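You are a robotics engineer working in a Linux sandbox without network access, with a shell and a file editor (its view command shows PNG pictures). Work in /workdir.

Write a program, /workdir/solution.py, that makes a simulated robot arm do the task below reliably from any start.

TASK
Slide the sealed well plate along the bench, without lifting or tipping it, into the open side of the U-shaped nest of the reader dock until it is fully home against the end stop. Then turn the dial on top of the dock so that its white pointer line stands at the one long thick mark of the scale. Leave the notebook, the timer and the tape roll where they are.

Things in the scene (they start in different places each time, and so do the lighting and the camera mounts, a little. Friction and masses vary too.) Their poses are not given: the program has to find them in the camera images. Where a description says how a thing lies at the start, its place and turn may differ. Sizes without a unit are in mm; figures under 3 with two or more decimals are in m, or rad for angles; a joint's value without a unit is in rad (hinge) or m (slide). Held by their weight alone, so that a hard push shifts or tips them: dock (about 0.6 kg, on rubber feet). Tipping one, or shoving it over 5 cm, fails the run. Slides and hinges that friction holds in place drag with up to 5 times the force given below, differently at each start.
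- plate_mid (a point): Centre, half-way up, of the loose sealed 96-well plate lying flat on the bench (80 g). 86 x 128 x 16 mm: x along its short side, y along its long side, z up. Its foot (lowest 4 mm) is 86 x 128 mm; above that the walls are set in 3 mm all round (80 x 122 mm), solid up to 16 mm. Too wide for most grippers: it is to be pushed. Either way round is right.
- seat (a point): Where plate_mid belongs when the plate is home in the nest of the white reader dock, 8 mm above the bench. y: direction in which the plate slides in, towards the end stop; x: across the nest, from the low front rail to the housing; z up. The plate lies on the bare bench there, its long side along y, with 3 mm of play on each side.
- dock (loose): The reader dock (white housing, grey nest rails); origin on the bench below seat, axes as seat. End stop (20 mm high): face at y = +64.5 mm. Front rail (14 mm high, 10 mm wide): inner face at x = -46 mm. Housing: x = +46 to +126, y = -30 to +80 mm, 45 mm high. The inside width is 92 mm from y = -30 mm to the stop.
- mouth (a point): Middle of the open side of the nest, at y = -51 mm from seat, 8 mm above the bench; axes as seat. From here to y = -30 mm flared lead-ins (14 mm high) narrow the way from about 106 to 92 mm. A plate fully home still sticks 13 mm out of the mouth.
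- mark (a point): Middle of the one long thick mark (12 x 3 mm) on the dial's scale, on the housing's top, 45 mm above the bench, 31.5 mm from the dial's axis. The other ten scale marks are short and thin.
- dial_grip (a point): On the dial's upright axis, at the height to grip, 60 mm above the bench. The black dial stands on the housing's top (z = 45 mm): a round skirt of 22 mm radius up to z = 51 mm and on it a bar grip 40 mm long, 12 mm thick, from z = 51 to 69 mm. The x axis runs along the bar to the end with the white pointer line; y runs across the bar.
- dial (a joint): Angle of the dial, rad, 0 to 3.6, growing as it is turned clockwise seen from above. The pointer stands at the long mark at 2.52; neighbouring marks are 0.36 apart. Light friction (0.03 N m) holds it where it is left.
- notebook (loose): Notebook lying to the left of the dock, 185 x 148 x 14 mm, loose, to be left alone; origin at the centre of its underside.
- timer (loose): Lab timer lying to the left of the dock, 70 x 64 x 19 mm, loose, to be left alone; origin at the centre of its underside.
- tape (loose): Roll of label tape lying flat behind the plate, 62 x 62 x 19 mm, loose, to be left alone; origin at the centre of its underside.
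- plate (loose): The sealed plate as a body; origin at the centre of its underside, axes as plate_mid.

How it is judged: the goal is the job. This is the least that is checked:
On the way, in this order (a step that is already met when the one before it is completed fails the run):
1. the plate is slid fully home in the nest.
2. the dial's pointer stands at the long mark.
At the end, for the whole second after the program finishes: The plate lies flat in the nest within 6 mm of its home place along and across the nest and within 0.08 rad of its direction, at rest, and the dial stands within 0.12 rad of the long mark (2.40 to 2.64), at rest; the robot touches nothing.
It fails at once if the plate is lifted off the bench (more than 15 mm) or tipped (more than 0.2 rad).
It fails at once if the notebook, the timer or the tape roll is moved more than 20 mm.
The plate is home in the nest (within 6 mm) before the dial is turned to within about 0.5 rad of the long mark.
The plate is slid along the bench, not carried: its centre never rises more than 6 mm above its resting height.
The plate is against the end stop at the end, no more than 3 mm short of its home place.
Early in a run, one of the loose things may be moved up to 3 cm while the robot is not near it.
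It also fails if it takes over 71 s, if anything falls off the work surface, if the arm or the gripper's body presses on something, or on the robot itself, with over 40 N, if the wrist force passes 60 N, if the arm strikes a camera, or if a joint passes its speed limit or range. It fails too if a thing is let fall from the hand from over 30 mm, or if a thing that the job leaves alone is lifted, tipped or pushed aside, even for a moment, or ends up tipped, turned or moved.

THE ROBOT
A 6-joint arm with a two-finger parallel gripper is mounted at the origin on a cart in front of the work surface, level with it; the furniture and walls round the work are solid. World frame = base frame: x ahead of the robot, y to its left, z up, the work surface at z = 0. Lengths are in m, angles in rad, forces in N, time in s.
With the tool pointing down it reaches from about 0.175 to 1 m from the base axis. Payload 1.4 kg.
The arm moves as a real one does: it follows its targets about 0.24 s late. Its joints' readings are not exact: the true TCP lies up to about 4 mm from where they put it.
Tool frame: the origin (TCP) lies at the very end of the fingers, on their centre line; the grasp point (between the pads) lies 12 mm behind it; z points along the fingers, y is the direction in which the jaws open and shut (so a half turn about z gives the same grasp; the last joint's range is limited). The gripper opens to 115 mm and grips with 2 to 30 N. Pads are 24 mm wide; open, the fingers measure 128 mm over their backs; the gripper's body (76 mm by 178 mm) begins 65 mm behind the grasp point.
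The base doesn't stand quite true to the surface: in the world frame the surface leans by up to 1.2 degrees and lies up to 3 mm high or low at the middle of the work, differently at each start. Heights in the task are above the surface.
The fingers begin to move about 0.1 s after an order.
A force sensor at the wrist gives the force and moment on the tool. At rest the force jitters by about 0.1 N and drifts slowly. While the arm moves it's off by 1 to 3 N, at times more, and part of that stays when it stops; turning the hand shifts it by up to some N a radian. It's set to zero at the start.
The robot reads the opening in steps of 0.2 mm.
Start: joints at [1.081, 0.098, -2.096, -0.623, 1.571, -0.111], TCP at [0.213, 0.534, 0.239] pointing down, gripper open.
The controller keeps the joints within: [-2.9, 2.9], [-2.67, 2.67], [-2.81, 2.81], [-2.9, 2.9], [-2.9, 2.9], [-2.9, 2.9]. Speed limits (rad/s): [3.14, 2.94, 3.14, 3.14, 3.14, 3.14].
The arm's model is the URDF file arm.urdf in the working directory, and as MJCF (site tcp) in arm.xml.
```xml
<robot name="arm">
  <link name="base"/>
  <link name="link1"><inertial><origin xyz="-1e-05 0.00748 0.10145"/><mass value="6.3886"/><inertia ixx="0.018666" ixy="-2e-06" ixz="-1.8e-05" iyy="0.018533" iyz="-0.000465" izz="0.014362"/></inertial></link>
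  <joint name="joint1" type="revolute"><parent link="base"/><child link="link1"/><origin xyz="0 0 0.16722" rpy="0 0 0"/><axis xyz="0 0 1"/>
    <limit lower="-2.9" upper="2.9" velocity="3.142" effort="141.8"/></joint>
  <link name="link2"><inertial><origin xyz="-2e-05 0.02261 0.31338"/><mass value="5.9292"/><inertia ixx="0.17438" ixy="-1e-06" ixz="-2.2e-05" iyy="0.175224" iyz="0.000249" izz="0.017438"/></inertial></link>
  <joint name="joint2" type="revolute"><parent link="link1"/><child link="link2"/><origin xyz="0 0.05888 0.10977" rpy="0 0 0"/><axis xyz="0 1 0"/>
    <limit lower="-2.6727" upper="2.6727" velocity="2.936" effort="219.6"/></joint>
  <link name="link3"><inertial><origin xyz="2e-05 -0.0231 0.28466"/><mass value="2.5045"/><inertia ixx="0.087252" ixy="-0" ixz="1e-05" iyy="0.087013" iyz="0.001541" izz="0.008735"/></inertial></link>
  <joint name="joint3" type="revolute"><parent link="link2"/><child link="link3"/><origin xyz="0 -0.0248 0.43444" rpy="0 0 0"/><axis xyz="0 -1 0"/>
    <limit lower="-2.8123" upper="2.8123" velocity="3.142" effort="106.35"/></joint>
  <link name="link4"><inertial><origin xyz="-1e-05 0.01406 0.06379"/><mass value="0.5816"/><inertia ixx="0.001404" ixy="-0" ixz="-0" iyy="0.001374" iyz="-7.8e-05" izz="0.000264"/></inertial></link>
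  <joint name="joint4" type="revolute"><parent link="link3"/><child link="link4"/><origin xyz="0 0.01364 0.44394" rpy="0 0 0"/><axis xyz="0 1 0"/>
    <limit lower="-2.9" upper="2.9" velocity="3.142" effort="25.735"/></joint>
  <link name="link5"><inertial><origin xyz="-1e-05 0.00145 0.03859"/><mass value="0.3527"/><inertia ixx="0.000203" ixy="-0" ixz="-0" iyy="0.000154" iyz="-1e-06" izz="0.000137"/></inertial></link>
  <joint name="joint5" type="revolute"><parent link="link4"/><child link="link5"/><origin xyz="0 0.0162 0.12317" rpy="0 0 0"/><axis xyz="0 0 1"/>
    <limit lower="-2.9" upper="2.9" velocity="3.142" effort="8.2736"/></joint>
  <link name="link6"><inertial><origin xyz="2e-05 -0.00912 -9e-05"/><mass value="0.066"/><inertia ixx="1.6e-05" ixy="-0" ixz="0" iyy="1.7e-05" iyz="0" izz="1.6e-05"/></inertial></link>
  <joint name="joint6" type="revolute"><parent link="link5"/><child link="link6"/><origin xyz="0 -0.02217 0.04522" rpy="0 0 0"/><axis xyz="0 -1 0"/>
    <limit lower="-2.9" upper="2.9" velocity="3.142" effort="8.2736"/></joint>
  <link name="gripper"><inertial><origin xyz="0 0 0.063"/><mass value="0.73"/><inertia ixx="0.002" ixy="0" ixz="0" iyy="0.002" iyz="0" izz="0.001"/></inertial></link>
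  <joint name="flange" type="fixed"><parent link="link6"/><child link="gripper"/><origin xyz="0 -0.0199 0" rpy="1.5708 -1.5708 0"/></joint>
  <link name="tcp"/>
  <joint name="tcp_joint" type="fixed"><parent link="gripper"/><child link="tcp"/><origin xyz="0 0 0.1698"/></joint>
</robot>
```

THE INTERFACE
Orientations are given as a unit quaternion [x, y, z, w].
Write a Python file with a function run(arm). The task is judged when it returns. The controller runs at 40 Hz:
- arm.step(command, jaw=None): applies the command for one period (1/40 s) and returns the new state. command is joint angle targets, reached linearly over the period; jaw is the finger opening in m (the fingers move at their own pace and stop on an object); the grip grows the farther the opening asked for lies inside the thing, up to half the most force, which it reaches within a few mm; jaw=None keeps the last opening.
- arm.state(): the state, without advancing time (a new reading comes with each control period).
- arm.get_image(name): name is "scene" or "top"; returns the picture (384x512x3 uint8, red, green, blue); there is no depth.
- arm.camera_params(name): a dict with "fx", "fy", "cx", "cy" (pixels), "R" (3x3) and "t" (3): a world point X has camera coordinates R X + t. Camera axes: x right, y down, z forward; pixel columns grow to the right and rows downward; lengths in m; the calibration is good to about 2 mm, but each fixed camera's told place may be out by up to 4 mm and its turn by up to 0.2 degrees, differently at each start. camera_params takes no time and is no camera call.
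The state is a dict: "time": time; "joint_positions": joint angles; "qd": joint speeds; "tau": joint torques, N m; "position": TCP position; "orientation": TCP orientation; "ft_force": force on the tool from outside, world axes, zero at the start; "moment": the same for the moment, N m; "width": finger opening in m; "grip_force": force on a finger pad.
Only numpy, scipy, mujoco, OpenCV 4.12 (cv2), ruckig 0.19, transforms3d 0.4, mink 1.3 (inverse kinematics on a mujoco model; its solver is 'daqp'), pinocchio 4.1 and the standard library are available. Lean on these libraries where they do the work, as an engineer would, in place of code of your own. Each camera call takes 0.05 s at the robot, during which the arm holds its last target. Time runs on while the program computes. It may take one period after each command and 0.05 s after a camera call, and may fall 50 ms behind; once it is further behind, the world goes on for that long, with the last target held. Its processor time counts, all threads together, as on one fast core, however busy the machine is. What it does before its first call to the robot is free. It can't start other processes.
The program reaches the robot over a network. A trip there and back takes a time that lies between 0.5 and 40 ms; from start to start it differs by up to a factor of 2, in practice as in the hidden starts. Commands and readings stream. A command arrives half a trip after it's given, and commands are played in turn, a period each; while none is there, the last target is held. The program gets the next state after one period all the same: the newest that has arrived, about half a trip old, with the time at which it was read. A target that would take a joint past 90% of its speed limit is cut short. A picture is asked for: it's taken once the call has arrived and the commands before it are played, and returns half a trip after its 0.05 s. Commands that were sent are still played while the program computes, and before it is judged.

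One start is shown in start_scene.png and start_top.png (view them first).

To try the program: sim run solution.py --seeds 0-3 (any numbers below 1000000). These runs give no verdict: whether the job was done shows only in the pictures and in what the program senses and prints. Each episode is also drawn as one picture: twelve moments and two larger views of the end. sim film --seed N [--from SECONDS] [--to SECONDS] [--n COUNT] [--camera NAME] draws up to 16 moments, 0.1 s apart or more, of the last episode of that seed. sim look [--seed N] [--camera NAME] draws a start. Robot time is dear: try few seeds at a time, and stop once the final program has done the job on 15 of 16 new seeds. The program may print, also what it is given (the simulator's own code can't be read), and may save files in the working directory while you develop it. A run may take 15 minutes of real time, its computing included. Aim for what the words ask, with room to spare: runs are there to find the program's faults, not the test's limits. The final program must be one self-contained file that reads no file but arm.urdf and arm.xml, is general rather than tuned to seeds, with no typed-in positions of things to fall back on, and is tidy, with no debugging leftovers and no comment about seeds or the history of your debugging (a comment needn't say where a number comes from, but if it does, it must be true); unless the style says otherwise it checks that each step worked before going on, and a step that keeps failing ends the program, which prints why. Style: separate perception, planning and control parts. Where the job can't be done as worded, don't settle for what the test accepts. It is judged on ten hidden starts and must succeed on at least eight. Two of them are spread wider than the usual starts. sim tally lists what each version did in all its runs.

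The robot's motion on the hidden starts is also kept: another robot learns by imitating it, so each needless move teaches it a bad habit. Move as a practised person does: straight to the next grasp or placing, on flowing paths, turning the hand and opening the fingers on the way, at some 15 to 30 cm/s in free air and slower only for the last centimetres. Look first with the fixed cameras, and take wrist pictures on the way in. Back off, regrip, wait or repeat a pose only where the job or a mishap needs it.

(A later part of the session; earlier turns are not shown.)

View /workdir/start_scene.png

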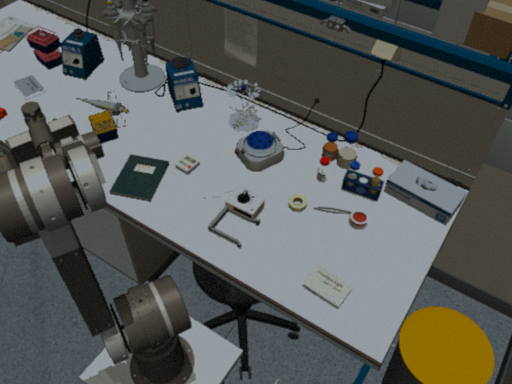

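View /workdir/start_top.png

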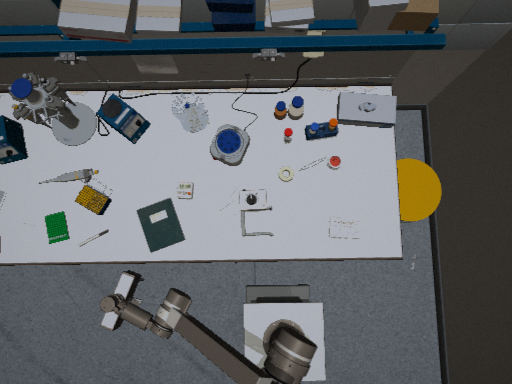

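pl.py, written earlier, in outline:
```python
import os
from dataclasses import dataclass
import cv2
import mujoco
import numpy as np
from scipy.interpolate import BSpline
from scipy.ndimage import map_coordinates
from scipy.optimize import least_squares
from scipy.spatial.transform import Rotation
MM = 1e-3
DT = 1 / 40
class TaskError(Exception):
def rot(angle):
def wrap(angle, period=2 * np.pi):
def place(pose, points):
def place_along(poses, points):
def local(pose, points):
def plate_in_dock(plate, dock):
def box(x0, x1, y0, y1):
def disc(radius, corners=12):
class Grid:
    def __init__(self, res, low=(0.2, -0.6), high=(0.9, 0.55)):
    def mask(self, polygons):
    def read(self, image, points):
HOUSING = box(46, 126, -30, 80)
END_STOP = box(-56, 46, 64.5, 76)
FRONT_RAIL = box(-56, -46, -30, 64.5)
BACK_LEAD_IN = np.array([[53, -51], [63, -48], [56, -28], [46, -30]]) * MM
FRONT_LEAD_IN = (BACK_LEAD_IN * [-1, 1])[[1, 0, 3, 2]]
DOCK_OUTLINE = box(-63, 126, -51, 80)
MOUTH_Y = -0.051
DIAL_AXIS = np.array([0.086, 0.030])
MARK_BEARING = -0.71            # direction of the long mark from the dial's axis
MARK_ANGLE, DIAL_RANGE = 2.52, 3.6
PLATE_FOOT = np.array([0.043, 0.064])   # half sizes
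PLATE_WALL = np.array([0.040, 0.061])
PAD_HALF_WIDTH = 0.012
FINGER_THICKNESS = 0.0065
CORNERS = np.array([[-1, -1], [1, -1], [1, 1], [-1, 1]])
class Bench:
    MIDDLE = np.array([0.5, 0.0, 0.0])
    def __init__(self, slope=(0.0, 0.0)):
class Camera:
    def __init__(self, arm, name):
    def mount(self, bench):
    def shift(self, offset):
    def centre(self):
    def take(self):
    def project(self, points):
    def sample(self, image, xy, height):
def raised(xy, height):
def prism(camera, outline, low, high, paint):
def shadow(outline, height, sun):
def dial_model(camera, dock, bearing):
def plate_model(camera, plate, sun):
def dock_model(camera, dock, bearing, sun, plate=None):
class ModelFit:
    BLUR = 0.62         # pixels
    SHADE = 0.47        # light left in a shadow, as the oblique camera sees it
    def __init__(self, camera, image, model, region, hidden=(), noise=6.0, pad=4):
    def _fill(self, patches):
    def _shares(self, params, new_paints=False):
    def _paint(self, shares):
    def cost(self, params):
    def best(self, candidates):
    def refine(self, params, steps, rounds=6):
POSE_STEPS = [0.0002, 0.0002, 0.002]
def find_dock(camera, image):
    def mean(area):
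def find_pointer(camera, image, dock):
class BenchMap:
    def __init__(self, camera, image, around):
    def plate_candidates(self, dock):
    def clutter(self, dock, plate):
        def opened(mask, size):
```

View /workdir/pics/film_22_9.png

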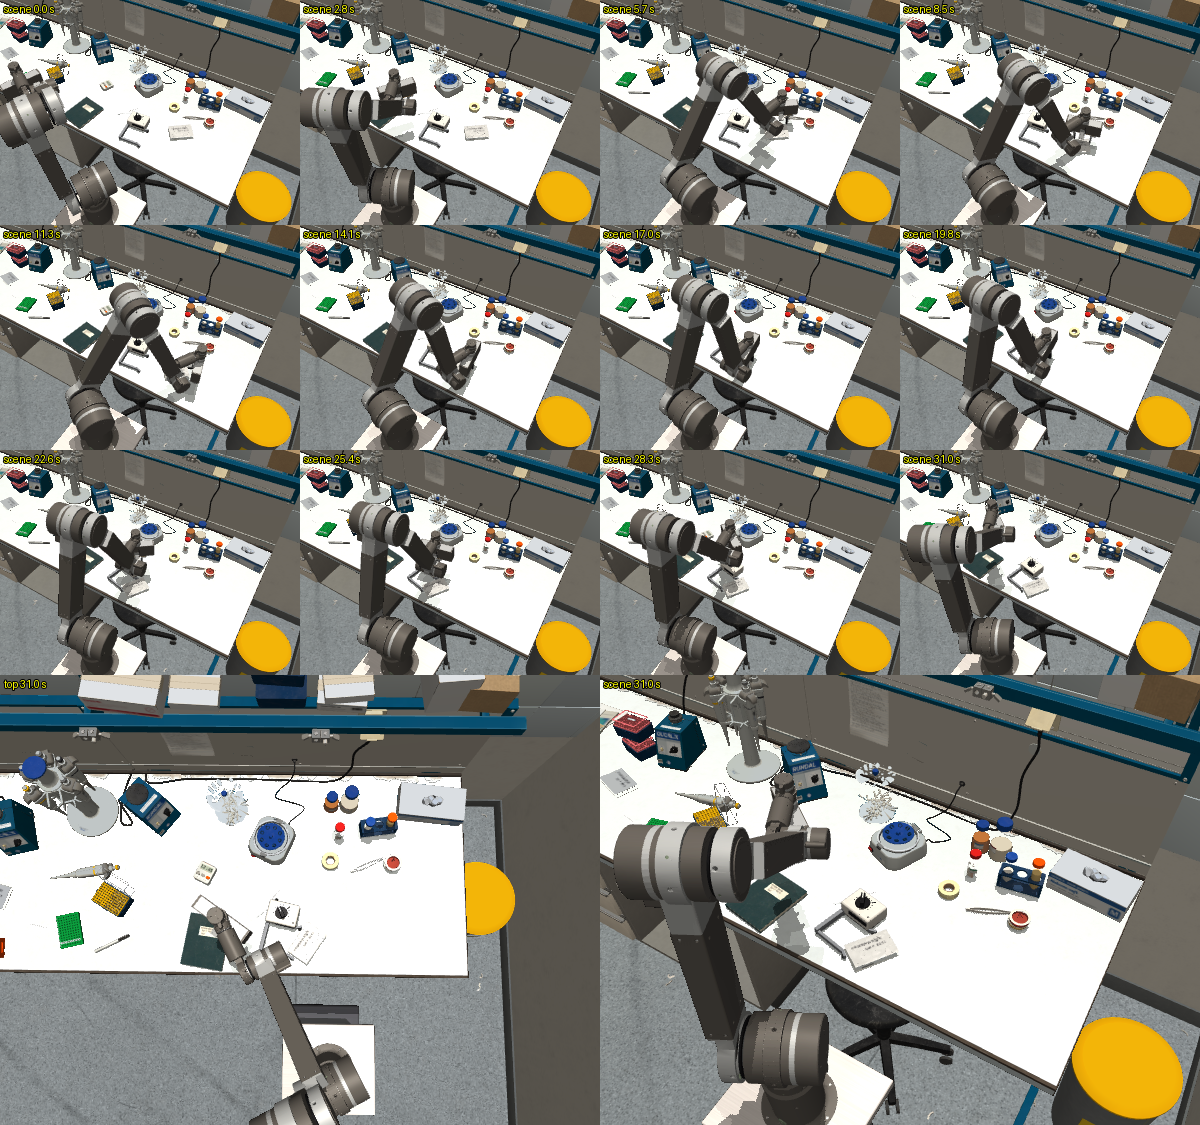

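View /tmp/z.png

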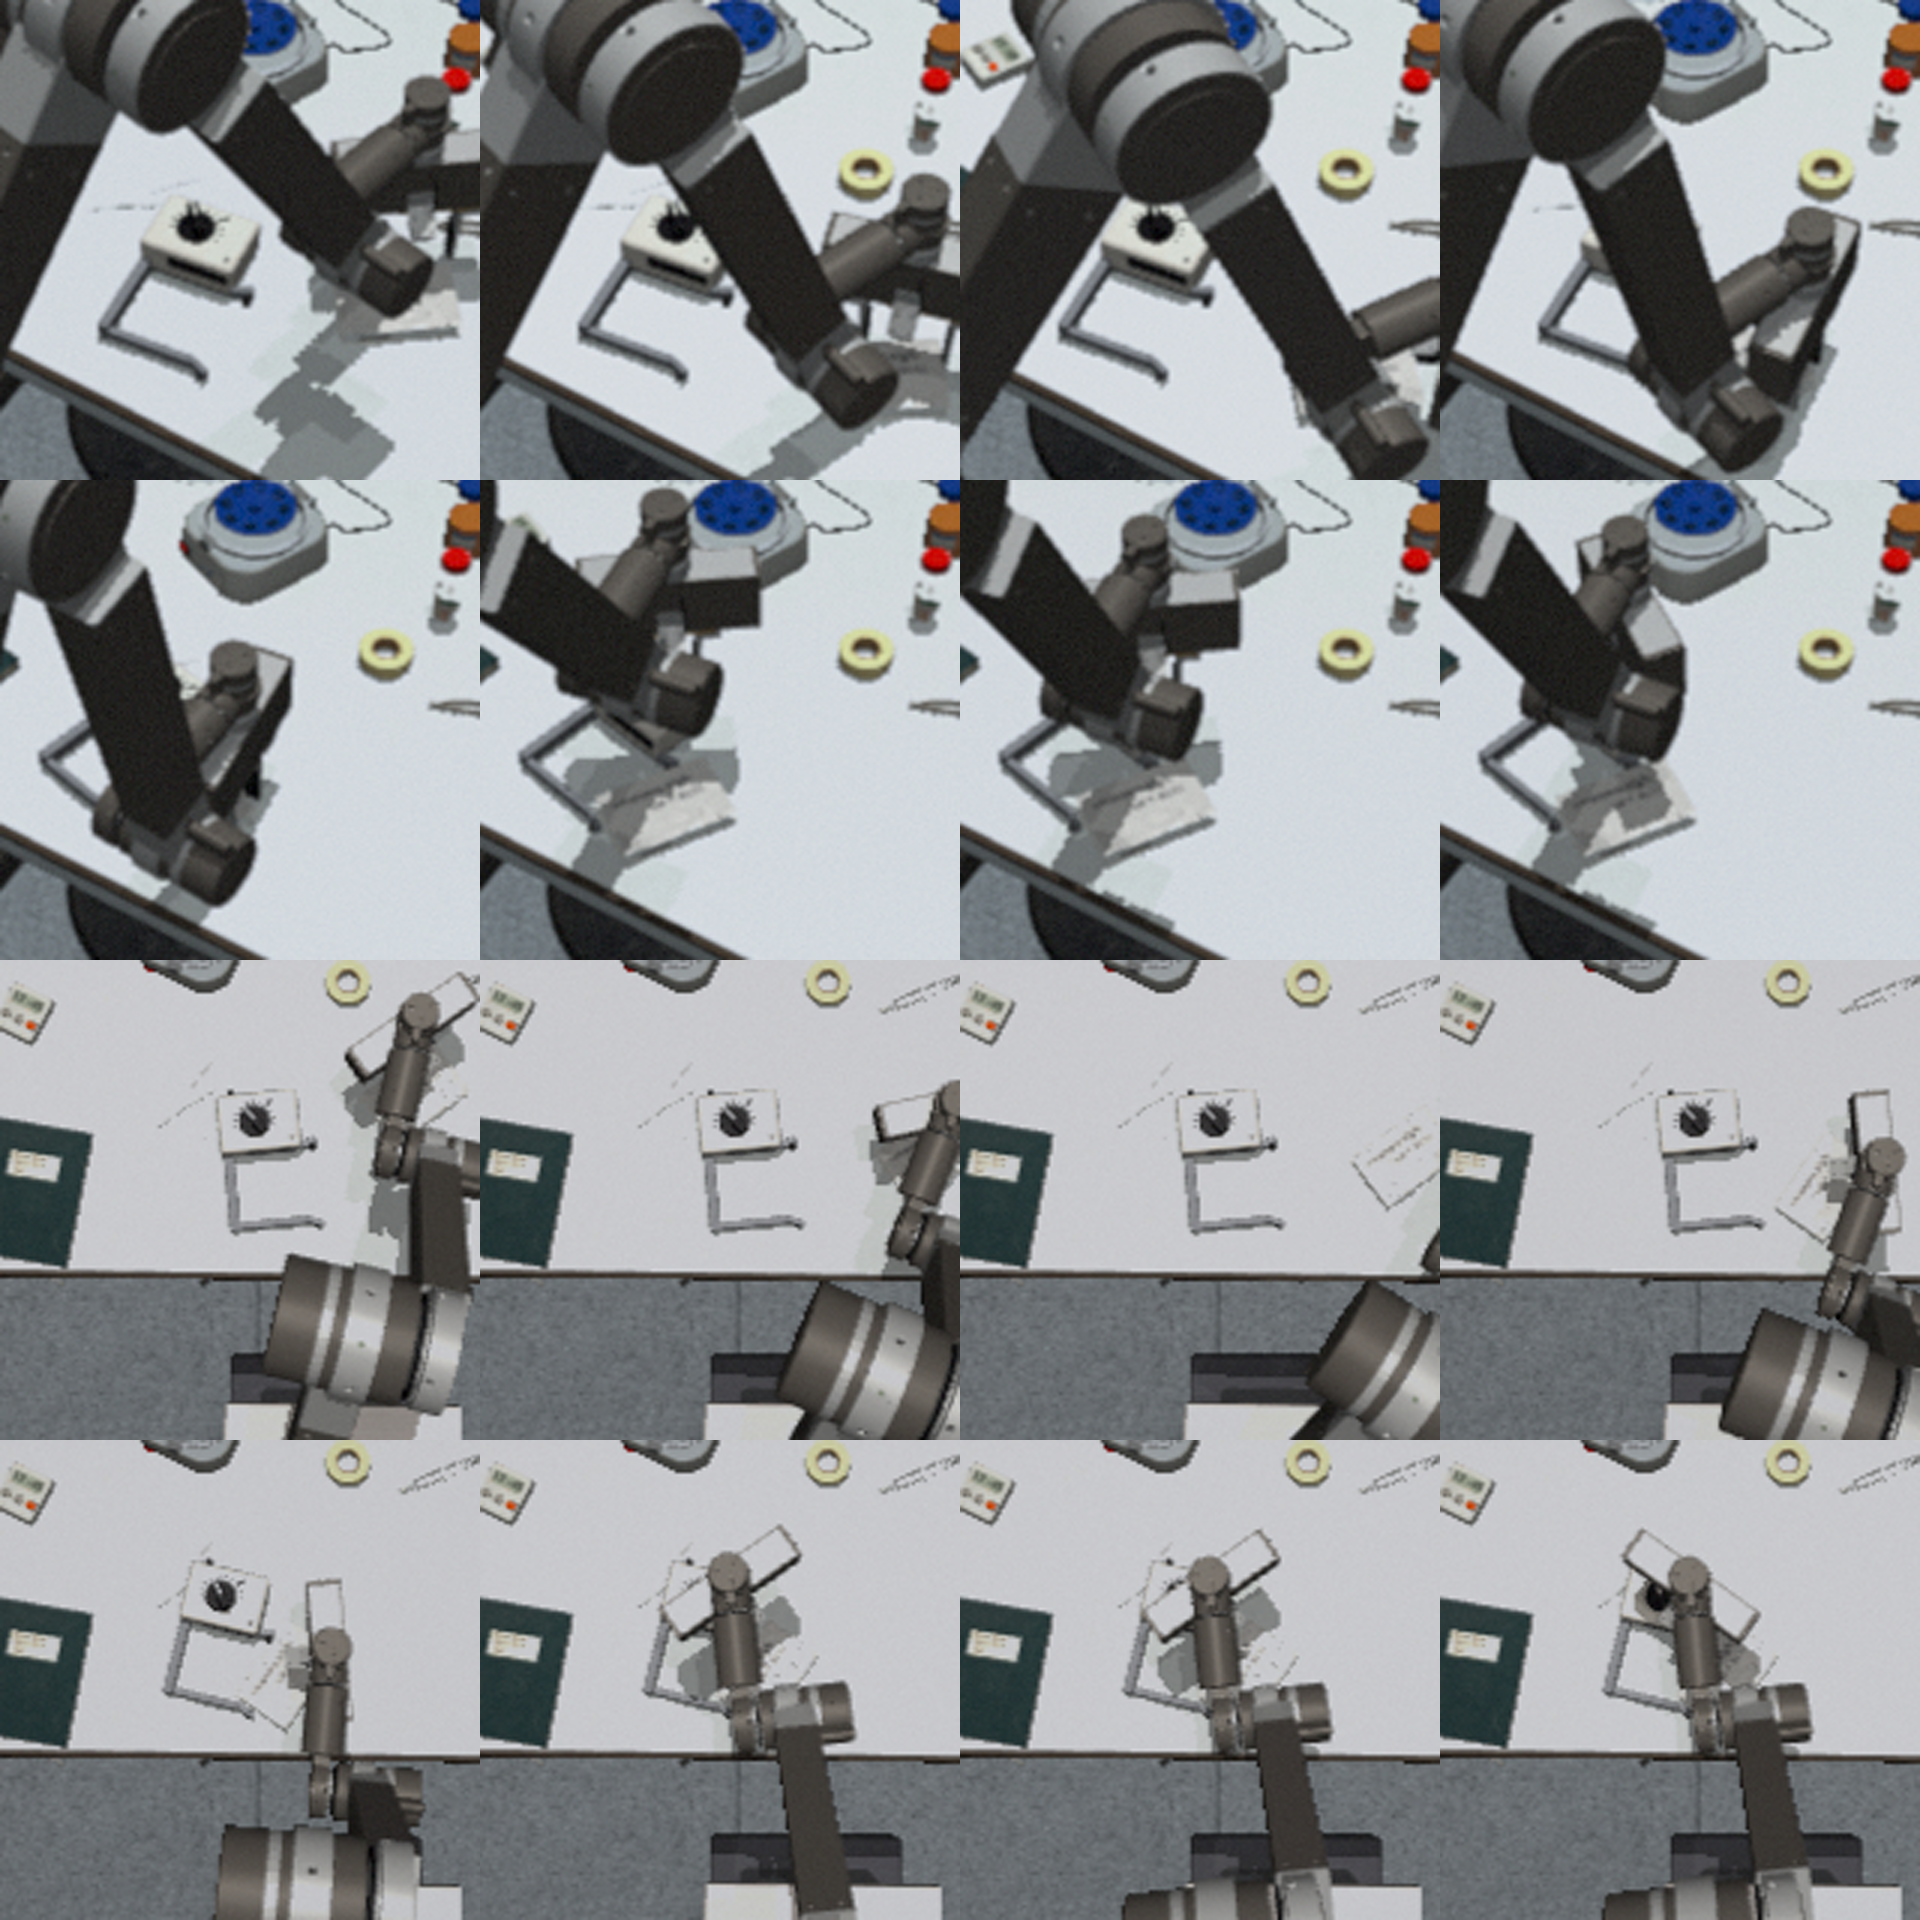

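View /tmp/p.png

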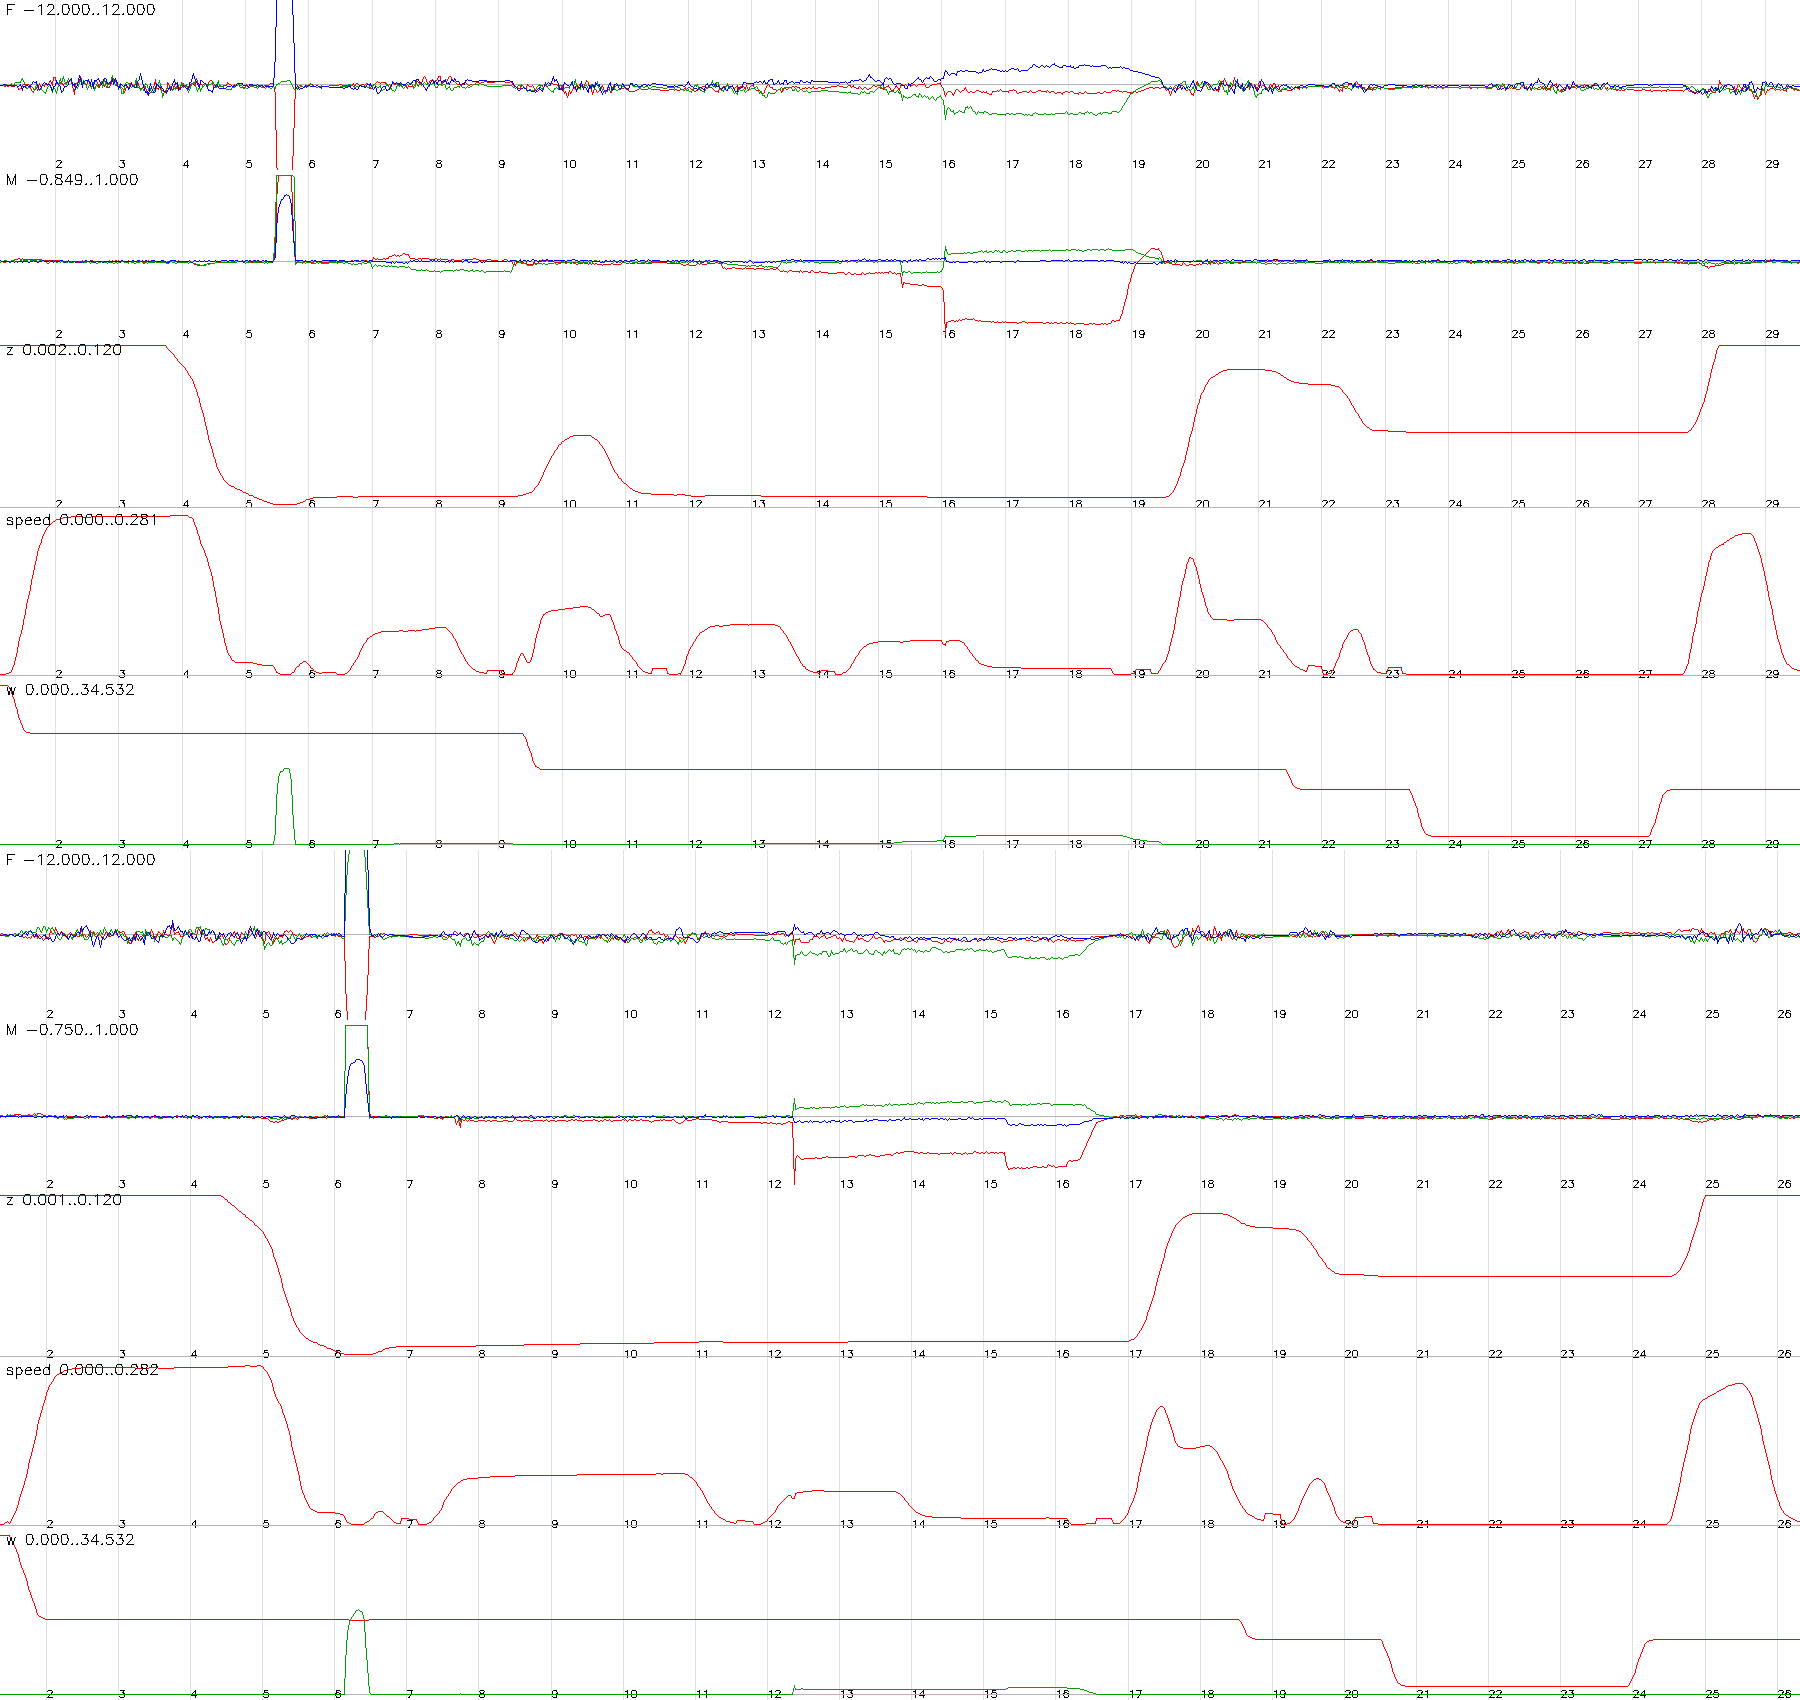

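```bash
cd /workdir; sim film --seed 9 --from 5 --to 14 --n 12 --camera top; sim film --seed 10 --from 6 --to 14 --n 12 --camera top
cat > ov.py <<'E'
from pl import *
import pickle,sys
class A:
    def __init__(s,d): s.d=d
    def get_image(s,n): return [i for k,i,_ in s.d['I'] if k==n][0]
    def camera_params(s,n): return s.d['P'][n]
R=[]
for s,idx in((9,(1,2,3,4)),(10,(1,2,3,7))):
    d=pickle.load(open(f'data/L{s}.pkl','rb'));P=Perception(A(d));P.survey();print([(f,p[[0,-1]].round(3)) for f,p in d['extra'][2]])
    for c in(P.top,P.scene):
      for i in idx:
        _,im,st=[x for x in d['I'] if x[0]==c.name][i];p=st['position']
        u,v=c.project(np.r_[p[0]-.02,p[1]+.05,.02]).astype(int)-45;im=cv2.resize(im[v:v+90,u:u+90],None,fx=5,fy=5,interpolation=cv2.INTER_CUBIC)
        px=lambda X:np.round((c.project(X)-(u,v)+.5)*5-.5).astype('i')
        for f,path in d['extra'][2]:
            for q in path[[0,-1]]: cv2.polylines(im,[px(raised(place(q-[0,0,f*np.pi/2],CORNERS*PLATE_FOOT),.016))],1,(255,0,0))
        Rm=Rotation.from_quat(st['orientation']).as_matrix()
        for k in(-1,1): cv2.polylines(im,[px(p+Rm[:,1]*k*(st['width']/2+.003)+np.outer([-.012,.012],Rm[:,0]))],0,(0,255,0),2)
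        R.append(im)
cv2.imwrite('/tmp/z.png',np.vstack([np.hstack(R[i:i+4]) for i in range(0,16,4)])[...,::-1])
E
python ov.py
```

View /tmp/z.png

```text
picture: /workdir/pics/part_0_9.png
picture: /workdir/pics/part_1_10.png
[(1, array([[ 0.589, -0.115,  2.195],
       [ 0.487, -0.159,  1.803]])), (0, array([[ 0.487, -0.159,  0.232],
       [ 0.461, -0.033,  0.097]]))]
[(0, array([[ 0.478, -0.265,  0.208],
       [ 0.493,  0.035, -0.152]]))]
```

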